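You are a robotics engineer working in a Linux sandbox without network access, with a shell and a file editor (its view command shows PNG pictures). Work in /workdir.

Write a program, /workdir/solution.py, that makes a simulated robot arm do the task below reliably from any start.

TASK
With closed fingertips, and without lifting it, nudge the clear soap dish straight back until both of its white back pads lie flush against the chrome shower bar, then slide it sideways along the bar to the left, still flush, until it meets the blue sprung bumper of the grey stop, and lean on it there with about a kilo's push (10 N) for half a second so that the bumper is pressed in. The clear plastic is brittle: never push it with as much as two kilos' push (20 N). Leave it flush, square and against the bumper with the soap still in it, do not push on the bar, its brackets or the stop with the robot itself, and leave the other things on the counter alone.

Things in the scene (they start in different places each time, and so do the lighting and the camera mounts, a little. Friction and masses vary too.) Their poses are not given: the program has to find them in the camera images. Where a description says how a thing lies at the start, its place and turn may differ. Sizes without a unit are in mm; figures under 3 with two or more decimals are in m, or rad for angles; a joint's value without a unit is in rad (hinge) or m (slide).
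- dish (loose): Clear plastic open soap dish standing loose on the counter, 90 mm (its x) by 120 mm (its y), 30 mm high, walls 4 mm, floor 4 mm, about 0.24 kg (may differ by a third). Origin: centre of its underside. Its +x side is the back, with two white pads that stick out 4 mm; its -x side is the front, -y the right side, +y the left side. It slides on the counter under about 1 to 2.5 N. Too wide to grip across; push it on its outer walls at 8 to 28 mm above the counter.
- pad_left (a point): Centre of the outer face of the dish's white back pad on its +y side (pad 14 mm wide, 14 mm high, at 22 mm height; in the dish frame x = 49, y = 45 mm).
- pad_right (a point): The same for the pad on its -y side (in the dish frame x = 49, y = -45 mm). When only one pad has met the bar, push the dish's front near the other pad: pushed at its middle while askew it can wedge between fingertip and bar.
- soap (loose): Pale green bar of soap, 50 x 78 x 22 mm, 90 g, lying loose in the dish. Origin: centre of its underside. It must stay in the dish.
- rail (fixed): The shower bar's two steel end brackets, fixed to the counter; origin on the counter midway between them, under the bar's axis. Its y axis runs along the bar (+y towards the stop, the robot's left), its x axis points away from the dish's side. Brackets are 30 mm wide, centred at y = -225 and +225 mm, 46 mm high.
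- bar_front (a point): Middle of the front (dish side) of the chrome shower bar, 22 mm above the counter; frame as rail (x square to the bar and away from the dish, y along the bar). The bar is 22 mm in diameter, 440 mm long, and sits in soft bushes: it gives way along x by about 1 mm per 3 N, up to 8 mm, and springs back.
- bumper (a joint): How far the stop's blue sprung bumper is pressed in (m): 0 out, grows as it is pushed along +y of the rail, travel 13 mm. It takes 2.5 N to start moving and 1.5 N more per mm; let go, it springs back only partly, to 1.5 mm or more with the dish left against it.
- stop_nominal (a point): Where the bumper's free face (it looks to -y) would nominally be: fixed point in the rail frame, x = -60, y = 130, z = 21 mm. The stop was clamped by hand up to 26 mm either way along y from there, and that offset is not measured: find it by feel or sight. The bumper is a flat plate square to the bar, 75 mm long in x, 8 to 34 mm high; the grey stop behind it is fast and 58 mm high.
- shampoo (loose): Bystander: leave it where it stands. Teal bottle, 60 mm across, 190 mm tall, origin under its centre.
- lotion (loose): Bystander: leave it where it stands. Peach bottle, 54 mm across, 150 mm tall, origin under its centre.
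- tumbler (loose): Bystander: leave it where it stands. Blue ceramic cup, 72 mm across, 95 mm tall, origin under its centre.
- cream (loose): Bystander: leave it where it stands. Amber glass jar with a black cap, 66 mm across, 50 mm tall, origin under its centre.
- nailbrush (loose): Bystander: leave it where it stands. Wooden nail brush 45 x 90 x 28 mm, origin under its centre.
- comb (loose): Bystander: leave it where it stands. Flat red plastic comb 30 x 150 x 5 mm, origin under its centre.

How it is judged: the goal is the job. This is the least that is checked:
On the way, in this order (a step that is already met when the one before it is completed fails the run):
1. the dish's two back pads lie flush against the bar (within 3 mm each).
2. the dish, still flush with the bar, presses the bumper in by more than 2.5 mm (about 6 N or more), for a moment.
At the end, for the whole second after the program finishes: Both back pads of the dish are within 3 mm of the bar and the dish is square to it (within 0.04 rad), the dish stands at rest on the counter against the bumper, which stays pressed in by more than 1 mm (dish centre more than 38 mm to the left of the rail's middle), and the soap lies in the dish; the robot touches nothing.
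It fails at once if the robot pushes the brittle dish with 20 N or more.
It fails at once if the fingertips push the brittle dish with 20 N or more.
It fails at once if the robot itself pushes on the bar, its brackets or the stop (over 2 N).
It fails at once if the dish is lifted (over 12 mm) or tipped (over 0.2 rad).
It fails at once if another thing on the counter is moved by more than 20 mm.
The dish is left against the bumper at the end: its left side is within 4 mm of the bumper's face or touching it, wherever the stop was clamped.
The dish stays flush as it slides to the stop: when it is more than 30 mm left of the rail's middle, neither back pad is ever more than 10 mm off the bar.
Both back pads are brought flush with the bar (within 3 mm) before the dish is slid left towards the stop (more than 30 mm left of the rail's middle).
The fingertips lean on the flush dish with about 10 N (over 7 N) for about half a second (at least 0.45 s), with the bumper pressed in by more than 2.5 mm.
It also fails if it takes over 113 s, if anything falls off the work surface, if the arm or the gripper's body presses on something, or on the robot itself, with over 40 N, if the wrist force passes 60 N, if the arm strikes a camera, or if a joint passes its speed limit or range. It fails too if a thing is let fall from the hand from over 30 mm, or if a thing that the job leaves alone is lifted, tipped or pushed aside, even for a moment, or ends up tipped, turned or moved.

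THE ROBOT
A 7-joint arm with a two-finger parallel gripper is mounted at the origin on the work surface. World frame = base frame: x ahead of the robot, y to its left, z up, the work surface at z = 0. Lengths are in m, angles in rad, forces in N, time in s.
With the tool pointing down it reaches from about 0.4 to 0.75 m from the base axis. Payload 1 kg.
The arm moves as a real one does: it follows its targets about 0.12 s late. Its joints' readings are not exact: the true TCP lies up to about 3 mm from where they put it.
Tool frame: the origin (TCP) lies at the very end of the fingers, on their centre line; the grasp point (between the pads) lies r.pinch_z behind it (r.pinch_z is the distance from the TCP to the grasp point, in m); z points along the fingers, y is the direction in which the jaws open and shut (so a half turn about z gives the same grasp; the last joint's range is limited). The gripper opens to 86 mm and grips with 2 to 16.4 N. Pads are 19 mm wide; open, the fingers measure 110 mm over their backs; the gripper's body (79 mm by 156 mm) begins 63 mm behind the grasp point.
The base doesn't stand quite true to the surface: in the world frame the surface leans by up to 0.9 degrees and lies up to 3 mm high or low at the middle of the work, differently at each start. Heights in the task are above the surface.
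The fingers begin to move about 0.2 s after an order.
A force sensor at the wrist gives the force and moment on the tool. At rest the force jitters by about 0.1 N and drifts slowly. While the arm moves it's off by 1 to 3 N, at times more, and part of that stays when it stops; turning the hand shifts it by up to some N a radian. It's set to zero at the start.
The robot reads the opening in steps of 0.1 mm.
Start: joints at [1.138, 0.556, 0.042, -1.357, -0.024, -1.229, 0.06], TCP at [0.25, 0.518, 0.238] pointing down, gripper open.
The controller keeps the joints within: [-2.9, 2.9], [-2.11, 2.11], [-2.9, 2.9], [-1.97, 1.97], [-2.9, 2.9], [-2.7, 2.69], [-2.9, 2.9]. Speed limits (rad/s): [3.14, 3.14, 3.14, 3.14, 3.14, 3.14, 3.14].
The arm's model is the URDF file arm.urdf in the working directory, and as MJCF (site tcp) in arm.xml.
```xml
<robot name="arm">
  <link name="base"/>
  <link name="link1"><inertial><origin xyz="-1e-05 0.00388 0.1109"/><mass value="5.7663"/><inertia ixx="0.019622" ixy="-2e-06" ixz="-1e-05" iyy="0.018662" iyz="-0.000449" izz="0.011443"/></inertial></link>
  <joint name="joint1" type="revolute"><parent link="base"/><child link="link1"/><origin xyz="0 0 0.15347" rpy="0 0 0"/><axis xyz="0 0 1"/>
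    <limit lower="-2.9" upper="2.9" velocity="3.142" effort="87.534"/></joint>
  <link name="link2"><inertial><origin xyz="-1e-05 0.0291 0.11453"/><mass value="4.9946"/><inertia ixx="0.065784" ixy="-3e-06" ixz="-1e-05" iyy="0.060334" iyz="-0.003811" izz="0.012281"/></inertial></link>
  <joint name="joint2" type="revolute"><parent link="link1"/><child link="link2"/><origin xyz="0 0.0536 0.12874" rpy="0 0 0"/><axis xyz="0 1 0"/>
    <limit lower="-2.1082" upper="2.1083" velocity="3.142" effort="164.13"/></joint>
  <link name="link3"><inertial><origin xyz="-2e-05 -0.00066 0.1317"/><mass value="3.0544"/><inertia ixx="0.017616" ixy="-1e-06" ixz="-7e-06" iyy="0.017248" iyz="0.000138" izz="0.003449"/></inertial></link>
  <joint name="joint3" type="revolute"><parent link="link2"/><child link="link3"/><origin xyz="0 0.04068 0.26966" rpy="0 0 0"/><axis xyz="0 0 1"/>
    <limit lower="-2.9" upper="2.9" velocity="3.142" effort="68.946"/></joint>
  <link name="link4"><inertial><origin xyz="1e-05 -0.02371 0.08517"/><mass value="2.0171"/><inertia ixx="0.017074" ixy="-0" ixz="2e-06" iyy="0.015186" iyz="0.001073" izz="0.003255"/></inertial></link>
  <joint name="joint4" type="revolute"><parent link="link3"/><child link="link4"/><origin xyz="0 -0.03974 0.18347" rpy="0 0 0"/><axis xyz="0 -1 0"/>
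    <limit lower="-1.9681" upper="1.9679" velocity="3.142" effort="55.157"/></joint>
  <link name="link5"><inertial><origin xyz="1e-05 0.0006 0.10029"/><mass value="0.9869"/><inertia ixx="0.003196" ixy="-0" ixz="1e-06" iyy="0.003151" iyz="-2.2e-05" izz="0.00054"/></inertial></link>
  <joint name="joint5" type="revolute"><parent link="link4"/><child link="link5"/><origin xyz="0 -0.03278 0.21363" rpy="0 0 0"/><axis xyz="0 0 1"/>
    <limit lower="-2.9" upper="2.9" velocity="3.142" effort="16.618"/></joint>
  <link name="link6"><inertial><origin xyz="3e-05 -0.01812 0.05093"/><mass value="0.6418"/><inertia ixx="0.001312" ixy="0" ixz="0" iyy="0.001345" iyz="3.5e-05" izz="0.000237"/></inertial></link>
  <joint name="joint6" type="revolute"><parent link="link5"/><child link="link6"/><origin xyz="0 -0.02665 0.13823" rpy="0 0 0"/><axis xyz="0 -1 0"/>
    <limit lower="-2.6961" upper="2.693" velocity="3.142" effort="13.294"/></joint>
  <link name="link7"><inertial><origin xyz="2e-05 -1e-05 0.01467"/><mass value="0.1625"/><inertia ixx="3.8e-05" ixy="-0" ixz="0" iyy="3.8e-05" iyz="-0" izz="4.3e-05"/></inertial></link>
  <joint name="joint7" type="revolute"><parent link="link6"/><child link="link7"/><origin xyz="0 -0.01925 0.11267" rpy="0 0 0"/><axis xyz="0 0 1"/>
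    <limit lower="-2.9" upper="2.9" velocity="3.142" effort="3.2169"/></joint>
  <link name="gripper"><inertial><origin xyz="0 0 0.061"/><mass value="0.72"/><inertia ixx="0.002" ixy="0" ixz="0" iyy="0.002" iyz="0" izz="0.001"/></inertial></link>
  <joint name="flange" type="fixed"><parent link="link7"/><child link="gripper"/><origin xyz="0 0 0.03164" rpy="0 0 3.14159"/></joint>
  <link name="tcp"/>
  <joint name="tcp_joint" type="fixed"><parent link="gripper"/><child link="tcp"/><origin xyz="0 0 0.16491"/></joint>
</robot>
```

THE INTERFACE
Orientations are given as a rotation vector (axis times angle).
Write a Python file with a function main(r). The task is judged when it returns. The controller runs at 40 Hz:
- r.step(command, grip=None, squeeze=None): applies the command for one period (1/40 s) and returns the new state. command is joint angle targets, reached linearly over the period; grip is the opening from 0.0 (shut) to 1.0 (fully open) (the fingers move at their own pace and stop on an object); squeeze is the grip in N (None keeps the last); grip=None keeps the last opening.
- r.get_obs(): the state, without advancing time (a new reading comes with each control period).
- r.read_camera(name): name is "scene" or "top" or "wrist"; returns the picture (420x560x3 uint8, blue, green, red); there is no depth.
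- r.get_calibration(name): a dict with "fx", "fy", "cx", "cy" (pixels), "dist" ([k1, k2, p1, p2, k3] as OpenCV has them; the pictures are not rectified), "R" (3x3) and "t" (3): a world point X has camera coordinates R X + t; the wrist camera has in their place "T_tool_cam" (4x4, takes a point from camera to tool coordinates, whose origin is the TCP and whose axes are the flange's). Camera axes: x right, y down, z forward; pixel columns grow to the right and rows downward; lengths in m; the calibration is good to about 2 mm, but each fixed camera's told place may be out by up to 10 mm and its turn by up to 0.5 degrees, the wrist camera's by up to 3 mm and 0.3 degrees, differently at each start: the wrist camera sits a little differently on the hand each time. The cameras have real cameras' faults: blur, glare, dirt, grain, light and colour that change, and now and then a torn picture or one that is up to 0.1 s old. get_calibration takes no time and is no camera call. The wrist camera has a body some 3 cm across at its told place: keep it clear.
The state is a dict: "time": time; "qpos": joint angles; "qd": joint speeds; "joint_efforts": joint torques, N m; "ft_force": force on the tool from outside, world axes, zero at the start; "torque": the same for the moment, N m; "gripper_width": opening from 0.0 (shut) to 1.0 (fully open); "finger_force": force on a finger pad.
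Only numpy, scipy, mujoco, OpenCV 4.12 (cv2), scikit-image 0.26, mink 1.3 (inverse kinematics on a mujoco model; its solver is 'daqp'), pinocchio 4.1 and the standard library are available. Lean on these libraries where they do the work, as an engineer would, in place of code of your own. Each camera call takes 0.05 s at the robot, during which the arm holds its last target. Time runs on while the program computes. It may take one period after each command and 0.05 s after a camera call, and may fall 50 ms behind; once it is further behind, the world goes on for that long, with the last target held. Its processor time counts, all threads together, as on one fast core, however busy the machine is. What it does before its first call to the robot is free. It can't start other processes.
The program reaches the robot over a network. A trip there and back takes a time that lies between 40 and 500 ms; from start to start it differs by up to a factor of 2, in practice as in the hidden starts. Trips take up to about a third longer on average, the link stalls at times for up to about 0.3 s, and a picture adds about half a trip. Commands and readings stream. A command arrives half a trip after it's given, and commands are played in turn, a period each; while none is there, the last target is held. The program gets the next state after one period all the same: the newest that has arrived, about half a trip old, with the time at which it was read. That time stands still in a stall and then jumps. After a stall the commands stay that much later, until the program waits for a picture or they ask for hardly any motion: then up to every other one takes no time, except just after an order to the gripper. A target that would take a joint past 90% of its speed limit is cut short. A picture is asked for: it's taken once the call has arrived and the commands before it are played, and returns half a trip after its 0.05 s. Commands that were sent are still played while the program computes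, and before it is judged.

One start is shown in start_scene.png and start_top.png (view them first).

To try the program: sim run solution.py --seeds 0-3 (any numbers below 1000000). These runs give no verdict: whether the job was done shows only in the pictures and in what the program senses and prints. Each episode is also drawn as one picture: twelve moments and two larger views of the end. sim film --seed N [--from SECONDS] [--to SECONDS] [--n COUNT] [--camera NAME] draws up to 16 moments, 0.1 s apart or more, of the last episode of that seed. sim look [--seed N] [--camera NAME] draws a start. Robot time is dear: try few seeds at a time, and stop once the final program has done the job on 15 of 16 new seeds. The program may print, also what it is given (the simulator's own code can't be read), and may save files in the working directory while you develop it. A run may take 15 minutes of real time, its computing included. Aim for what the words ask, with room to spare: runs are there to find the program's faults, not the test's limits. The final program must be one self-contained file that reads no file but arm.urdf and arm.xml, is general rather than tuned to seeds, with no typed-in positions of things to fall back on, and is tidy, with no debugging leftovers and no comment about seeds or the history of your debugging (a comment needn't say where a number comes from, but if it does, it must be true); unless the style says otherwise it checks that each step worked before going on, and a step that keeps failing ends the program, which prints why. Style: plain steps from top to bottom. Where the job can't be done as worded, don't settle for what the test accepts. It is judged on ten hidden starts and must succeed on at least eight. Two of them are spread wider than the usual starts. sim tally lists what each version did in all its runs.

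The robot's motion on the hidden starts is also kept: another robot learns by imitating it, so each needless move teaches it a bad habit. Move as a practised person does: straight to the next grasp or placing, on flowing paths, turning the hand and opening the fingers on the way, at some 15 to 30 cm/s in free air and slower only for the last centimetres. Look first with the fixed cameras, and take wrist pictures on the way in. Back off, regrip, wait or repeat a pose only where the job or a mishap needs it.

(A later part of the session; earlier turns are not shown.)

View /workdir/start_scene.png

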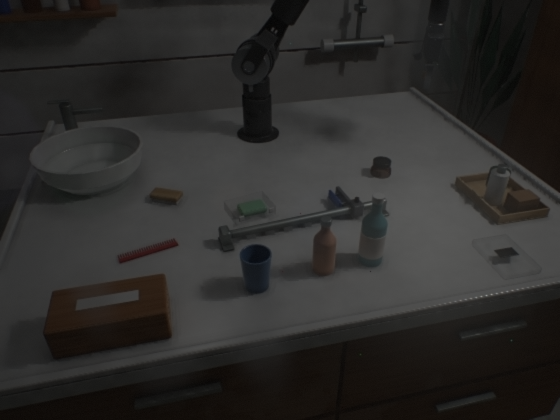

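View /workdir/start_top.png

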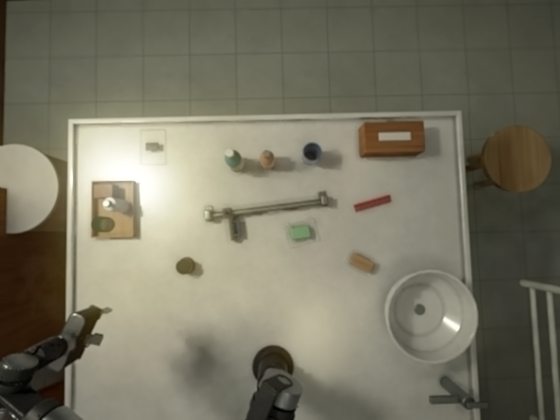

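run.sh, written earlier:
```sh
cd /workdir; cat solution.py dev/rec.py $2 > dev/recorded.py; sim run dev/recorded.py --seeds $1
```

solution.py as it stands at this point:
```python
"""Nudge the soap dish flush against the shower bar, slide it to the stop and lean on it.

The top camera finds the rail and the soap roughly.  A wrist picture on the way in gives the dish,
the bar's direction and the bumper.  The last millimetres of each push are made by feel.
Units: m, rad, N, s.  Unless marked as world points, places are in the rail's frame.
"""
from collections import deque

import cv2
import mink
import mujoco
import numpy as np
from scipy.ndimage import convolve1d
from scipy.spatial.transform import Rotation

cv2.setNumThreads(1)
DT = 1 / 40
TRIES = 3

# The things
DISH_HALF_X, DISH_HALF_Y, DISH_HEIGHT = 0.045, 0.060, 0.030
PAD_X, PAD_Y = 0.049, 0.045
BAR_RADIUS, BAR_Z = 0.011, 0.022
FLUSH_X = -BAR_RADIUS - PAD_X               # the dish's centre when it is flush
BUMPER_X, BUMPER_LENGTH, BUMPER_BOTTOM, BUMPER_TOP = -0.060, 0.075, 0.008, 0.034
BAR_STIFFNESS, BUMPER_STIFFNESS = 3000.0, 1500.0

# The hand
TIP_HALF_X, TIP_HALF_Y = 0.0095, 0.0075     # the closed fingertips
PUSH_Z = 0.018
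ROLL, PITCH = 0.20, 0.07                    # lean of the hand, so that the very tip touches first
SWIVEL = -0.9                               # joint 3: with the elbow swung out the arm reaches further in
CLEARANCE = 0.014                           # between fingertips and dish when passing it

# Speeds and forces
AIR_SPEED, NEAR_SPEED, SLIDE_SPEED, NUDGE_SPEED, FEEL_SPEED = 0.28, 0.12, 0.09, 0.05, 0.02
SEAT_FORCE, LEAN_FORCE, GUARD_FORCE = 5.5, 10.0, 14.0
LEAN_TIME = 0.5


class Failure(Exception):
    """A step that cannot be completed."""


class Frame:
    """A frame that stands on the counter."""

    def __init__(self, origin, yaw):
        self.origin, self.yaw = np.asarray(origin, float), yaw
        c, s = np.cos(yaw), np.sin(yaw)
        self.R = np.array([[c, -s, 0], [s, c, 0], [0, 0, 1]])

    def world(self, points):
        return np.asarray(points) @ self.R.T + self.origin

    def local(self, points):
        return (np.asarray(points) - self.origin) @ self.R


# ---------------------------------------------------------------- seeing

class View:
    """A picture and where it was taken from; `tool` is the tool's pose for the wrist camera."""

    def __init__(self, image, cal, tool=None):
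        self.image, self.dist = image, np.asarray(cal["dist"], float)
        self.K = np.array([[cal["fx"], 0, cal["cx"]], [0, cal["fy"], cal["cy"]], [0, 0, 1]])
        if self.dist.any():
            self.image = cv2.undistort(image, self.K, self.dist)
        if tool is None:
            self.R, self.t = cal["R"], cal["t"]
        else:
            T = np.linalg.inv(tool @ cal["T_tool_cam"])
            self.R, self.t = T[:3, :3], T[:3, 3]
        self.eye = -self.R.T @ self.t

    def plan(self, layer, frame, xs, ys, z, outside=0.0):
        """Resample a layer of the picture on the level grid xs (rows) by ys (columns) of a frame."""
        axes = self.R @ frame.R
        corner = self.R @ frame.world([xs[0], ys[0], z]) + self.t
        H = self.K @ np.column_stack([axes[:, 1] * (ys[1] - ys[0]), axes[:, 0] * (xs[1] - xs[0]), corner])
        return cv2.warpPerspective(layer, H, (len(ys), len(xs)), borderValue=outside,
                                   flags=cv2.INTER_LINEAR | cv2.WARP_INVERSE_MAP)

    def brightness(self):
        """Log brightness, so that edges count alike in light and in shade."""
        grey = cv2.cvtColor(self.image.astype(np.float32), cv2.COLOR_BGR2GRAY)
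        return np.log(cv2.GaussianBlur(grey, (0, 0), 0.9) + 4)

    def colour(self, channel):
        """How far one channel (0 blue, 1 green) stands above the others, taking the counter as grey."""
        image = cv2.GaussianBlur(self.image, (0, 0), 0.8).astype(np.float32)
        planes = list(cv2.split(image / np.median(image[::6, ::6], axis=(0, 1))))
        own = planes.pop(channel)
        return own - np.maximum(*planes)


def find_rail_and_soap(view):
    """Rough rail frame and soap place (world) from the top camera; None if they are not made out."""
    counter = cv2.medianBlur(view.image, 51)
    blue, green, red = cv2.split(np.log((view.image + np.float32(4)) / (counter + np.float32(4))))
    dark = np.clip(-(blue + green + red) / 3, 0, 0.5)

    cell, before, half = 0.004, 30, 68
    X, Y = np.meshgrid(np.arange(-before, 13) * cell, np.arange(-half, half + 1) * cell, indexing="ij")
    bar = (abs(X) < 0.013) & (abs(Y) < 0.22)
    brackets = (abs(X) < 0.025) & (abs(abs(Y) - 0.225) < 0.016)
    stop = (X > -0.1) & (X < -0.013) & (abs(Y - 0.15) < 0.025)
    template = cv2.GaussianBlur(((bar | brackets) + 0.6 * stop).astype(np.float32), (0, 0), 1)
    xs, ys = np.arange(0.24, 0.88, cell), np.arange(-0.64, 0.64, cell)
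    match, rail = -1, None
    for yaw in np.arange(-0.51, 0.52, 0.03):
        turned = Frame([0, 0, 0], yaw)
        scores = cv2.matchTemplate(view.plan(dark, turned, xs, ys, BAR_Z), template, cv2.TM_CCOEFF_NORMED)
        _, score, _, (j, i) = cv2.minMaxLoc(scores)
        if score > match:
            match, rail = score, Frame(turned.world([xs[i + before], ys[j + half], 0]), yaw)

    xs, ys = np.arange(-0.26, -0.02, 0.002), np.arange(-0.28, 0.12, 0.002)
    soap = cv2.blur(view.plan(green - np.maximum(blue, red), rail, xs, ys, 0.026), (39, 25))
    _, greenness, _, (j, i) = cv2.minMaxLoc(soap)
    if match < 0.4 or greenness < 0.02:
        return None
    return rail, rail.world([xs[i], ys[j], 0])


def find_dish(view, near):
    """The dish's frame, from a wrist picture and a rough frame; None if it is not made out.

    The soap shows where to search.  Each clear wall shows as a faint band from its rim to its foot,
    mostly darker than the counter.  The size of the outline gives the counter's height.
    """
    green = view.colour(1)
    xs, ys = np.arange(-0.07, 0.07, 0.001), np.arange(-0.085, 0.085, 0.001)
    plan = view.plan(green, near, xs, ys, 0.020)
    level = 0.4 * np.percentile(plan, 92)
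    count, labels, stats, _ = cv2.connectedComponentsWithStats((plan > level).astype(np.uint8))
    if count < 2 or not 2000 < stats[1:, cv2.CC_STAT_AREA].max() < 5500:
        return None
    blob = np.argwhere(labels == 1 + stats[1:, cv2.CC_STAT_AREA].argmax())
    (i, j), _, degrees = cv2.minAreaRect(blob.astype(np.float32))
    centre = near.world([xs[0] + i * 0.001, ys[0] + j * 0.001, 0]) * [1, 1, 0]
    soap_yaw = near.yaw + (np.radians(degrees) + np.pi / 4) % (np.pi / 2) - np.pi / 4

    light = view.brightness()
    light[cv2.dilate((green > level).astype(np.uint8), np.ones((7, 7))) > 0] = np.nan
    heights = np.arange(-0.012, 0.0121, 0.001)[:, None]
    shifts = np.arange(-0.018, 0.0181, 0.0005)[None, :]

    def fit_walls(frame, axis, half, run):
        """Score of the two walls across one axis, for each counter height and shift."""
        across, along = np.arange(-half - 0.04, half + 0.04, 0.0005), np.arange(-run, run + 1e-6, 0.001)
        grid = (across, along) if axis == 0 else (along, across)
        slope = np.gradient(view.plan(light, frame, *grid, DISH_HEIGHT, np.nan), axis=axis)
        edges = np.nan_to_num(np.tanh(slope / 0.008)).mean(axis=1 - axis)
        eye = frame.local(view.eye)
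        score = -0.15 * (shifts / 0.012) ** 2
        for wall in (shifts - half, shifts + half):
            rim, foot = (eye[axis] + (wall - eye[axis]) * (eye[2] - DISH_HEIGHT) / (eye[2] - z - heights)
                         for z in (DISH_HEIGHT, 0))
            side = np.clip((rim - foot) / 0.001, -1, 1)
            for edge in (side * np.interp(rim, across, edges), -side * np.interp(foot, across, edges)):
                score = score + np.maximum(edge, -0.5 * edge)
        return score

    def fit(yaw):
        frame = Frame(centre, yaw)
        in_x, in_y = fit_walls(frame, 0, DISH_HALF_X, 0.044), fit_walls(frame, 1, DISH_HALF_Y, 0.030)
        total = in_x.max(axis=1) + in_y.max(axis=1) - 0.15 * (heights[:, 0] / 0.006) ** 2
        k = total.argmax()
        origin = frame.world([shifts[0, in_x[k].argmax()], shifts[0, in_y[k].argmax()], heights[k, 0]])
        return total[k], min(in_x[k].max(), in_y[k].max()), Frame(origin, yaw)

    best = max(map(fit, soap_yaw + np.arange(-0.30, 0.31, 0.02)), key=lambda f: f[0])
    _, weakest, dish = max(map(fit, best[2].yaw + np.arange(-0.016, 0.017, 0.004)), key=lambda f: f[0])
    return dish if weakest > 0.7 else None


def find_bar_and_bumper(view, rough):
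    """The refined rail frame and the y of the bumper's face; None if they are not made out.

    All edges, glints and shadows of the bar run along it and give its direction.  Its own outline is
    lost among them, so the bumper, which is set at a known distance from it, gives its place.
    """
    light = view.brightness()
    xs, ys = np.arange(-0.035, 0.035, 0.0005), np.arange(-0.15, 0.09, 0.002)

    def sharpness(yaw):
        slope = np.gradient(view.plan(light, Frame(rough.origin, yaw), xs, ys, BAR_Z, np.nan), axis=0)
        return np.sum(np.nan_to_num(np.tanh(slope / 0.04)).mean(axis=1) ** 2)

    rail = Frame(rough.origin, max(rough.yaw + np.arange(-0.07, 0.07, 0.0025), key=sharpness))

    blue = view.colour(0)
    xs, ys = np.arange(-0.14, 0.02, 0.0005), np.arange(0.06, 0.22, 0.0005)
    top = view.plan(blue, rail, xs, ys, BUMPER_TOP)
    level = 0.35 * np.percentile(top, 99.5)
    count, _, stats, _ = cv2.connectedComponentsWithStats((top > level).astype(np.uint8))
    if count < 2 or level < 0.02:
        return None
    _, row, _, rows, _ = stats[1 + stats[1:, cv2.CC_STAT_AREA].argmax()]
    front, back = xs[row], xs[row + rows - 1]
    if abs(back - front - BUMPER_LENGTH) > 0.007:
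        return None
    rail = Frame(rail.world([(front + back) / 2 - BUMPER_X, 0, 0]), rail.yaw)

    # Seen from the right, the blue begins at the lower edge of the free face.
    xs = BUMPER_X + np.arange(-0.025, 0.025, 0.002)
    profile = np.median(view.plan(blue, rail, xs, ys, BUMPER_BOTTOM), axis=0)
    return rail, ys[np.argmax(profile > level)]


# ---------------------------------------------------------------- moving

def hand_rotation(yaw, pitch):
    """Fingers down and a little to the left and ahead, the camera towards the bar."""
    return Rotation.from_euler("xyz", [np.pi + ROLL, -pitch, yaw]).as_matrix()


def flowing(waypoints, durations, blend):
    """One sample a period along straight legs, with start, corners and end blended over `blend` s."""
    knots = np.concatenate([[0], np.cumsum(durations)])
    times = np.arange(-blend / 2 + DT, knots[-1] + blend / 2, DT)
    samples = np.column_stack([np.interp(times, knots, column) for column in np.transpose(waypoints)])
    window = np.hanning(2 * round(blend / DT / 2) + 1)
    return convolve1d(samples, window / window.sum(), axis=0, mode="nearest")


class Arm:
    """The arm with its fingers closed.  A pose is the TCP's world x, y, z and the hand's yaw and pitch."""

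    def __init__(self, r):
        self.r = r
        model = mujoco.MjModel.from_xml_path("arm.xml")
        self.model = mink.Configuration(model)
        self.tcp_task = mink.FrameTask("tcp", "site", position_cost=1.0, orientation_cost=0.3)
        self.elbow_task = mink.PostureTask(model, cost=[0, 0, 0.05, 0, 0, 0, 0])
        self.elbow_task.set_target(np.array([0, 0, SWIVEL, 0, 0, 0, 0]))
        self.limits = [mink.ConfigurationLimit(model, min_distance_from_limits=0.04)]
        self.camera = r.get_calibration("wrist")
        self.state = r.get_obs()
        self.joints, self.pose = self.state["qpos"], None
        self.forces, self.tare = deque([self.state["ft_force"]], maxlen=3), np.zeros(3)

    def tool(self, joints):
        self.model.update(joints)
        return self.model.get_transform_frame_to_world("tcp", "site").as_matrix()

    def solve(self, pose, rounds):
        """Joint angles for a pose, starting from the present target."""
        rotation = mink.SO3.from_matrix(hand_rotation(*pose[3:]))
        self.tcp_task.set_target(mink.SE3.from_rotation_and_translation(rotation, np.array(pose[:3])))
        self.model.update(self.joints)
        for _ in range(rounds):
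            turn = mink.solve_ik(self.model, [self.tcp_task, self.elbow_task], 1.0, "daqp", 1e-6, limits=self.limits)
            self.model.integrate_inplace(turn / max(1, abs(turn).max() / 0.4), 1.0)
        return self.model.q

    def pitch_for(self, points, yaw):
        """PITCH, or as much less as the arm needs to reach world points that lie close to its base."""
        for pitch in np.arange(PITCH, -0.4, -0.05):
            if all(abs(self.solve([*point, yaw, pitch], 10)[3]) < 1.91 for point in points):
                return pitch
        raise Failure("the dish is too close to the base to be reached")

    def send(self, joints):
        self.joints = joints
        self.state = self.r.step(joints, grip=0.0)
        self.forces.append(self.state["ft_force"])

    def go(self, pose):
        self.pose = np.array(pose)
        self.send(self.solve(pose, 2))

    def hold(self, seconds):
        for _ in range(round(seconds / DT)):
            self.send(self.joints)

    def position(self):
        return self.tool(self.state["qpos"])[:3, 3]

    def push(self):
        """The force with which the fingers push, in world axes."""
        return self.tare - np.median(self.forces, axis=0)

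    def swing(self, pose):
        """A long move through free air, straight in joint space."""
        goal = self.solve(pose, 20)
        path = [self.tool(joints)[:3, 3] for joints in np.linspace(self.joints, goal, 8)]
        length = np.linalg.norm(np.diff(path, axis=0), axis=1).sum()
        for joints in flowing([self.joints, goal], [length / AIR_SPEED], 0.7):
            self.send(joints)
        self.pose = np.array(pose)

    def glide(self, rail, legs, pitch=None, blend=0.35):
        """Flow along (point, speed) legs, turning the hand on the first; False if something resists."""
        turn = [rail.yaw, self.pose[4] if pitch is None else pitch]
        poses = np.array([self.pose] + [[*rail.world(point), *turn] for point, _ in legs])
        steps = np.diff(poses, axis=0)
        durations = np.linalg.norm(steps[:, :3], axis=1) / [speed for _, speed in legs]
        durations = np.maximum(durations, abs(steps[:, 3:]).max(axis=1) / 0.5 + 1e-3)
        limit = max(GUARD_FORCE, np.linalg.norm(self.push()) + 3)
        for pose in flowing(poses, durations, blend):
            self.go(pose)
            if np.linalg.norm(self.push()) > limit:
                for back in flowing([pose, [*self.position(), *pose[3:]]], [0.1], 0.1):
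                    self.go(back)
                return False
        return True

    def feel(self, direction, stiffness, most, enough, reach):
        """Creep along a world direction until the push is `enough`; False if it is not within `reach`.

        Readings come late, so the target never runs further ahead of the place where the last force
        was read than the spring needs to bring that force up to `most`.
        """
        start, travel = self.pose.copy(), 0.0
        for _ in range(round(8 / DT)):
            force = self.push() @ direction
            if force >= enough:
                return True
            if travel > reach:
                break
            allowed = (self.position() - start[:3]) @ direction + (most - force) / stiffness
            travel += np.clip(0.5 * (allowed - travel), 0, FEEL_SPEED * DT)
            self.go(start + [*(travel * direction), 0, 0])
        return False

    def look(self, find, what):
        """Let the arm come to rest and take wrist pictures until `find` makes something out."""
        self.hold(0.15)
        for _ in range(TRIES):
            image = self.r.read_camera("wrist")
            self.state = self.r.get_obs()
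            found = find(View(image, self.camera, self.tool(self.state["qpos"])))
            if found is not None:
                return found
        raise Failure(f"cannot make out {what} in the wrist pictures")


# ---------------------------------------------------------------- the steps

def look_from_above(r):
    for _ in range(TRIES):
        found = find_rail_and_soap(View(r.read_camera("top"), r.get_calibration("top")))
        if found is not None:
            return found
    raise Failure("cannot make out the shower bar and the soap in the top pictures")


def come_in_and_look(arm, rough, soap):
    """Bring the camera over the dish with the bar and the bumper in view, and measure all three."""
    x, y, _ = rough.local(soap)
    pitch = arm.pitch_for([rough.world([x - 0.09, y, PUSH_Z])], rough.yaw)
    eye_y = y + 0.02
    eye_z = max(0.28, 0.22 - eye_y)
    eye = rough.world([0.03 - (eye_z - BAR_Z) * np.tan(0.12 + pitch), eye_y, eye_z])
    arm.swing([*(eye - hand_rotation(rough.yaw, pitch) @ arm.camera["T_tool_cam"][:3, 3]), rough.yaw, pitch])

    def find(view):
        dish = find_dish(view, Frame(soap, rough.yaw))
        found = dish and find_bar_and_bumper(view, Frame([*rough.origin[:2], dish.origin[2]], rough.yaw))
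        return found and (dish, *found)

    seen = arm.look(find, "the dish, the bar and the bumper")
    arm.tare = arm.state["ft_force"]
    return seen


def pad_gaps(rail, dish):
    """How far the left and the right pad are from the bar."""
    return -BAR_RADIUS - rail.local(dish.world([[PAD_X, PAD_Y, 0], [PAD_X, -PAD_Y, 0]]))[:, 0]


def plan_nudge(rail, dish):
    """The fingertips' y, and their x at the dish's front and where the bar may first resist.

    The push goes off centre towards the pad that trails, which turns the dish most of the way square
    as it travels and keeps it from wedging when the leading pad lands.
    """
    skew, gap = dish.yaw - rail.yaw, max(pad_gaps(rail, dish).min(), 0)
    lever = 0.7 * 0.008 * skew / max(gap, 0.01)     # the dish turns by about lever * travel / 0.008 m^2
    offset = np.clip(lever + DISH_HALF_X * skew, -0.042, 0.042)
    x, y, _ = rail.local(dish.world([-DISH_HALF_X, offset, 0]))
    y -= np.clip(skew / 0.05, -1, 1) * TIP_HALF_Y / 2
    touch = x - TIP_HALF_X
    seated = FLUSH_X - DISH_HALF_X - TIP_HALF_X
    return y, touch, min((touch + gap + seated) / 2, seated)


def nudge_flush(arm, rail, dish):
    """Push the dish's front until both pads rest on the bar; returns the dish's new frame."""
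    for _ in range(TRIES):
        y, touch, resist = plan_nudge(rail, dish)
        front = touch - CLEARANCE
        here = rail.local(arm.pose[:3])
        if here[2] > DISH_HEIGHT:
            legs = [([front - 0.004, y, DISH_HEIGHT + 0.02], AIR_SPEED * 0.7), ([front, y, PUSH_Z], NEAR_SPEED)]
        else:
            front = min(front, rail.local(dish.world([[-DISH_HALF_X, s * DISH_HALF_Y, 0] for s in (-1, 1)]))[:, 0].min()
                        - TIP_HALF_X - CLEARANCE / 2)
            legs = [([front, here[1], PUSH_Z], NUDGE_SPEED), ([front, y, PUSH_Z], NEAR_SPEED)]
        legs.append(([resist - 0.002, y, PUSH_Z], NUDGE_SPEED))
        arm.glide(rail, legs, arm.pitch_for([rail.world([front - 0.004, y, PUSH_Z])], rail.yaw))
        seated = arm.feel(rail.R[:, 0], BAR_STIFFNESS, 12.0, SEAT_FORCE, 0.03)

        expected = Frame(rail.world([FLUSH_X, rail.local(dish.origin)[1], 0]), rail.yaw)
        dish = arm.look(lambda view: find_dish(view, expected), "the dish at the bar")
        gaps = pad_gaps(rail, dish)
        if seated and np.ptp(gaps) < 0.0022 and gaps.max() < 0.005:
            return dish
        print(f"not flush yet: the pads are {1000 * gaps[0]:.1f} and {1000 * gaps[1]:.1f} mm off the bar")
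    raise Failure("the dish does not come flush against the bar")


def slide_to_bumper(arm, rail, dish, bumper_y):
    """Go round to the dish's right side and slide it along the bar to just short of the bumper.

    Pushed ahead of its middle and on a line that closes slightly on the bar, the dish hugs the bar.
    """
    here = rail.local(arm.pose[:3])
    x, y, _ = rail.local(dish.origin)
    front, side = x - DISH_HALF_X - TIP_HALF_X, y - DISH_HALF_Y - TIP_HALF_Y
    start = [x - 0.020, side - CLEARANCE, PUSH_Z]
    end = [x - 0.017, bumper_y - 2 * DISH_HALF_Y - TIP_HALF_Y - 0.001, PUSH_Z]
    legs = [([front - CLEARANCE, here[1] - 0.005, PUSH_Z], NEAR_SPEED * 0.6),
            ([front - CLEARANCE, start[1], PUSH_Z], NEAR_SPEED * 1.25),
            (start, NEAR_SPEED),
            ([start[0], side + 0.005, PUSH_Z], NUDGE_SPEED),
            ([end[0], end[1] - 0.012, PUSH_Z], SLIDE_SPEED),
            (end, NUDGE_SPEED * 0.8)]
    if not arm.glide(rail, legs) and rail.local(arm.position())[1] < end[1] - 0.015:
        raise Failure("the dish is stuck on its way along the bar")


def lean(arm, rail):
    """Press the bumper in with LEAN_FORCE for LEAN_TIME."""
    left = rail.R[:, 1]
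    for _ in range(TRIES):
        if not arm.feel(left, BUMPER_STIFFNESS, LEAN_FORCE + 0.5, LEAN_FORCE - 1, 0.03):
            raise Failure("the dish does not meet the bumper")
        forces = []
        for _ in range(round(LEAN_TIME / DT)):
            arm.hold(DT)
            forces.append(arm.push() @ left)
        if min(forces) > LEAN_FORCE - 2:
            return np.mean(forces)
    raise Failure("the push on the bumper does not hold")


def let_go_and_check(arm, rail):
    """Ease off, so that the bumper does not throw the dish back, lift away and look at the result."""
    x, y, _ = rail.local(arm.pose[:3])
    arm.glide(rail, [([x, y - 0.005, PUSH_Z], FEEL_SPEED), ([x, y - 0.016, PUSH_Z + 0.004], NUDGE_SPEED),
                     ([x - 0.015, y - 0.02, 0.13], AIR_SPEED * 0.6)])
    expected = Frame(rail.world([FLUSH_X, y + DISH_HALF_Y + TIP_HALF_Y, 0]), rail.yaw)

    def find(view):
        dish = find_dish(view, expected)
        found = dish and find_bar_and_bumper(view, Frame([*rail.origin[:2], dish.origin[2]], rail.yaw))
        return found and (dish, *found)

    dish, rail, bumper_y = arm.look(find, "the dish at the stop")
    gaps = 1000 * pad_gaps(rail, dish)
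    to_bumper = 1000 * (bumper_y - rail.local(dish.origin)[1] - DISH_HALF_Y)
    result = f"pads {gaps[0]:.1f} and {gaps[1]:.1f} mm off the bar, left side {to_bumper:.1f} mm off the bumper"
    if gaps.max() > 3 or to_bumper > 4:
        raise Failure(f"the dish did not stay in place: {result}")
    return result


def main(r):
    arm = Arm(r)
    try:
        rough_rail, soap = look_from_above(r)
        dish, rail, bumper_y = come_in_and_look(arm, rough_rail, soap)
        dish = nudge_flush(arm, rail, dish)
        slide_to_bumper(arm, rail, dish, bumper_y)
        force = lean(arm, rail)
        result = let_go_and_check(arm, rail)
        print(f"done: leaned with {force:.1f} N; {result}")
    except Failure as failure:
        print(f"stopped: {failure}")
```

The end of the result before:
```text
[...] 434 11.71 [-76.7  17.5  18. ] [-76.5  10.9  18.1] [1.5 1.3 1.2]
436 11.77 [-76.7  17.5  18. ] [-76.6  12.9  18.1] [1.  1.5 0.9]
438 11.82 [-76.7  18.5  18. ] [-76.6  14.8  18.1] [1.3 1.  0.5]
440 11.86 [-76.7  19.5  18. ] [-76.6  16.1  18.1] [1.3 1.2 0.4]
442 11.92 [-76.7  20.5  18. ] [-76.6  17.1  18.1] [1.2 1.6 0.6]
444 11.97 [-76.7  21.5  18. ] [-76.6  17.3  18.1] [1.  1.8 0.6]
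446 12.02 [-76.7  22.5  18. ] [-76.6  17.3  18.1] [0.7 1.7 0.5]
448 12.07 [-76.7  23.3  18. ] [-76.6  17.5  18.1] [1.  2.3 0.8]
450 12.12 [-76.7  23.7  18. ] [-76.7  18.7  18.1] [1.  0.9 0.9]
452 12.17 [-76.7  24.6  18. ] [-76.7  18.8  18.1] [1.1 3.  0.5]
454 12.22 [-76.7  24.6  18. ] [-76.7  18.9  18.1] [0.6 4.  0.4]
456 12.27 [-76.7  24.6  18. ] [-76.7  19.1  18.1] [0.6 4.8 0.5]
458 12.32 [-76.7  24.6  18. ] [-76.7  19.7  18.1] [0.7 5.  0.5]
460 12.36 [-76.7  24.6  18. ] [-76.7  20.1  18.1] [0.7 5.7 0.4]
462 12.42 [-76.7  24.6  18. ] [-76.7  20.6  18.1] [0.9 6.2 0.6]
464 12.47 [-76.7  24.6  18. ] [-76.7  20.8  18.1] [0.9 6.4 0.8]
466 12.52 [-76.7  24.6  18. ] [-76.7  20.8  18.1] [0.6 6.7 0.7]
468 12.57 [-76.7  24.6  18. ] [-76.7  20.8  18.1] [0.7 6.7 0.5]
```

```bash
cd /workdir; python3 - <<'E'
s=open('solution.py').read()
def rep(a,b):
    global s
    assert s.count(a)==1,a
    s=s.replace(a,b)
rep("BAR_STIFFNESS, BUMPER_STIFFNESS = 3000.0, 1500.0\n","BAR_GIVE, BUMPER_GIVE = 0.001 / 3, 0.001 / 1.5      # m per N\n")
rep("CLEARANCE = 0.014 ","ARM_GIVE_AHEAD, ARM_GIVE_SIDEWAYS = 0.0003, 0.00055     # m per N that the arm yields\nARM_LAG = 0.12\nCLEARANCE = 0.014 ")
rep("SEAT_FORCE, LEAN_FORCE, GUARD_FORCE = 5.5, 10.0, 14.0","CREEP_SPEED = 0.003\nSEAT_FORCE, LEAN_FORCE, GUARD_FORCE = 5.0, 10.0, 14.0")
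a=s.index("    def feel(");b=s.index("    def look(")
s=s[:a]+'''    def feel(self, direction, give, arm_give, aim, enough):
        """Go on along a world direction until the push is `enough`; False if 30 mm do not bring it.

        Readings come late.  So the target is led to where the spring and the arm would bring the force
        up to `aim`, reckoned from the place where the last force was read, and only creeps beyond that.
        """
        start, travel = self.pose.copy(), 0.0
        while (force := self.push() @ direction) < enough:
            if travel > 0.03:
                return False
            goal = (self.position() - start[:3]) @ direction + (aim - force) * give + aim * arm_give
            travel += np.clip(0.5 * (goal - travel), CREEP_SPEED * DT, FEEL_SPEED * DT)
            self.go(start + [*(travel * direction), 0, 0])
        return True

'''+s[b:]
rep('''        """Let the arm come to rest and take wrist pictures until `find` makes something out."""
        self.hold(0.15)
''','''        """Take wrist pictures, with the arm at rest, until `find` makes something out."""
''')
rep("""            self.send(joints)
        self.pose = np.array(pose)
""","""            self.send(joints)
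        self.pose = np.array(pose)
        self.hold(ARM_LAG)
""")
rep("legs.append(([resist - 0.002, y","legs.append(([resist + 0.002, y")
rep("arm.feel(rail.R[:, 0], BAR_STIFFNESS, 12.0, SEAT_FORCE, 0.03)","arm.feel(rail.R[:, 0], BAR_GIVE, ARM_GIVE_AHEAD, SEAT_FORCE + 2, SEAT_FORCE)")
rep("TIP_HALF_Y - 0.001, PUSH_Z]","TIP_HALF_Y + 0.003, PUSH_Z]")
rep("end[1] - 0.012, PUSH_Z]","end[1] - 0.015, PUSH_Z]")
rep("< end[1] - 0.015:","< end[1] - 0.02:")
rep("to just short of the bumper","until it just meets the bumper")
rep("arm.feel(left, BUMPER_STIFFNESS, LEAN_FORCE + 0.5, LEAN_FORCE - 1, 0.03)","arm.feel(left, BUMPER_GIVE, ARM_GIVE_SIDEWAYS, LEAN_FORCE, LEAN_FORCE - 1)")
rep("round(LEAN_TIME / DT)","round((LEAN_TIME - ARM_LAG) / DT)")
rep("""[([x, y - 0.005, PUSH_Z], FEEL_SPEED), ([x, y - 0.016, PUSH_Z + 0.004], NUDGE_SPEED),
                     ([x - 0.015, y - 0.02, 0.13], AIR_SPEED * 0.6)])
""","""[([x, y - 0.012, PUSH_Z], NUDGE_SPEED * 0.7), ([x, y - 0.022, PUSH_Z + 0.003], NUDGE_SPEED),
                     ([x - 0.01, y - 0.026, 0.14], AIR_SPEED * 0.7)])
    arm.hold(ARM_LAG)
""")
rep("y + DISH_HALF_Y + TIP_HALF_Y, 0]), rail.yaw)\n\n    def find","y + DISH_HALF_Y, 0]), rail.yaw)\n\n    def find")
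open('solution.py','w').write(s)
E
bash dev/run.sh 9-11; python3 dev/show.py 3;
```

View /workdir/pics/s0.png

```text
seed 9: ran (15.32 s, 0.23 s of it while the program computed)
  peaks (forces smoothed over 0.04 s; joint_speed as a share of its limit): {'wrist_N': 9.13, 'joint_speed': 0.2}
  printed:
    done: leaned with 9.3 N; pads -0.5 and -1.3 mm off the bar, left side 0.2 mm off the bumper
    data/r_1799215755772.pkl
seed 10: ran (16.52 s, 0.27 s of it while the program computed)
  peaks (forces smoothed over 0.04 s; joint_speed as a share of its limit): {'wrist_N': 9.35, 'joint_speed': 0.2}
  printed:
    done: leaned with 9.3 N; pads -4.5 and -4.8 mm off the bar, left side 2.5 mm off the bumper
    data/r_1799215758405.pkl
seed 11: ran (18.06 s, 0.24 s of it while the program computed)
  peaks (forces smoothed over 0.04 s; joint_speed as a share of its limit): {'wrist_N': 9.49, 'joint_speed': 0.22}
  printed:
    done: leaned with 9.3 N; pads 0.6 and 1.0 mm off the bar, left side 0.3 mm off the bumper
    data/r_1799215757945.pkl
seed 9 drawn, picture: /workdir/pics/film_15_9.png
seed 10 drawn, picture: /workdir/pics/film_15_10.png
seed 11 drawn, picture: /workdir/pics/film_15_11.png
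3 run
== data/r_1799215755772.pkl
 rail [577.3 -24.5   2. ] 0.113 bumper 146.5
 dish [-95.6 -49.4   0. ] -0.283
 bar [0. 0. 0.] 0.000 bumper 146.5
  nudge_flush end [-113.7  -73.7   17.9]
 plan [ -73.4 -160.1 -124.8]
 dish [-59.7 -32.9   0. ] 0.002
  lean end [-76.7  23.   18.2]
 dish [-57.5  85.    8. ] 0.014
 bar [2. 0. 8.] 0.005 bumper 145.5
  peak [ 7.  10.2  2.3] t>7 1.50 t>8.5 1.35 final [ 0.3  0.4 -0.2] T 13.6
== data/r_1799215757945.pkl
 rail [ 504.8 -104.    -2. ] -0.190 bumper 117.5
 dish [ -94.2 -117.6    0. ] 0.273
 bar [0. 0. 0.] 0.000 bumper 117.5
  nudge_flush end [-111.3  -93.    18.1]
 plan [ -93.  -158.4 -124.5]
 dish [ -57.  -127.6    2. ] 0.013
  lean end [-73.9  -4.   18.1]
 dish [-60.6  59.9   2. ] 0.001
 bar [0.5 0.  2. ] 0.005 bumper 120.5
  peak [7.1 9.7 1.4] t>7 1.37 t>8.5 1.18 final [ 0.2  0.1 -1.9] T 16.2
== data/r_1799215758405.pkl
 rail [641.4 -68.8   3. ] -0.137 bumper 136.0
 dish [-114.   -64.7    0. ] -0.048
 bar [0. 0. 0.] 0.000 bumper 136.0
  nudge_flush end [-111.7  -65.7   17.9]
 plan [ -66.3 -168.8 -115.7]
 dish [-59.5 -61.6  -1. ] -0.012
  lean end [-76.6   7.6  18.3]
 dish [-54.8  75.9   4. ] 0.005
 bar [0.7 0.  4. ] 0.003 bumper 138.5
  peak [6.9 9.  1.3] t>7 1.69 t>8.5 0.93 final [-0.  -0.9 -1.1] T 14.7
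```

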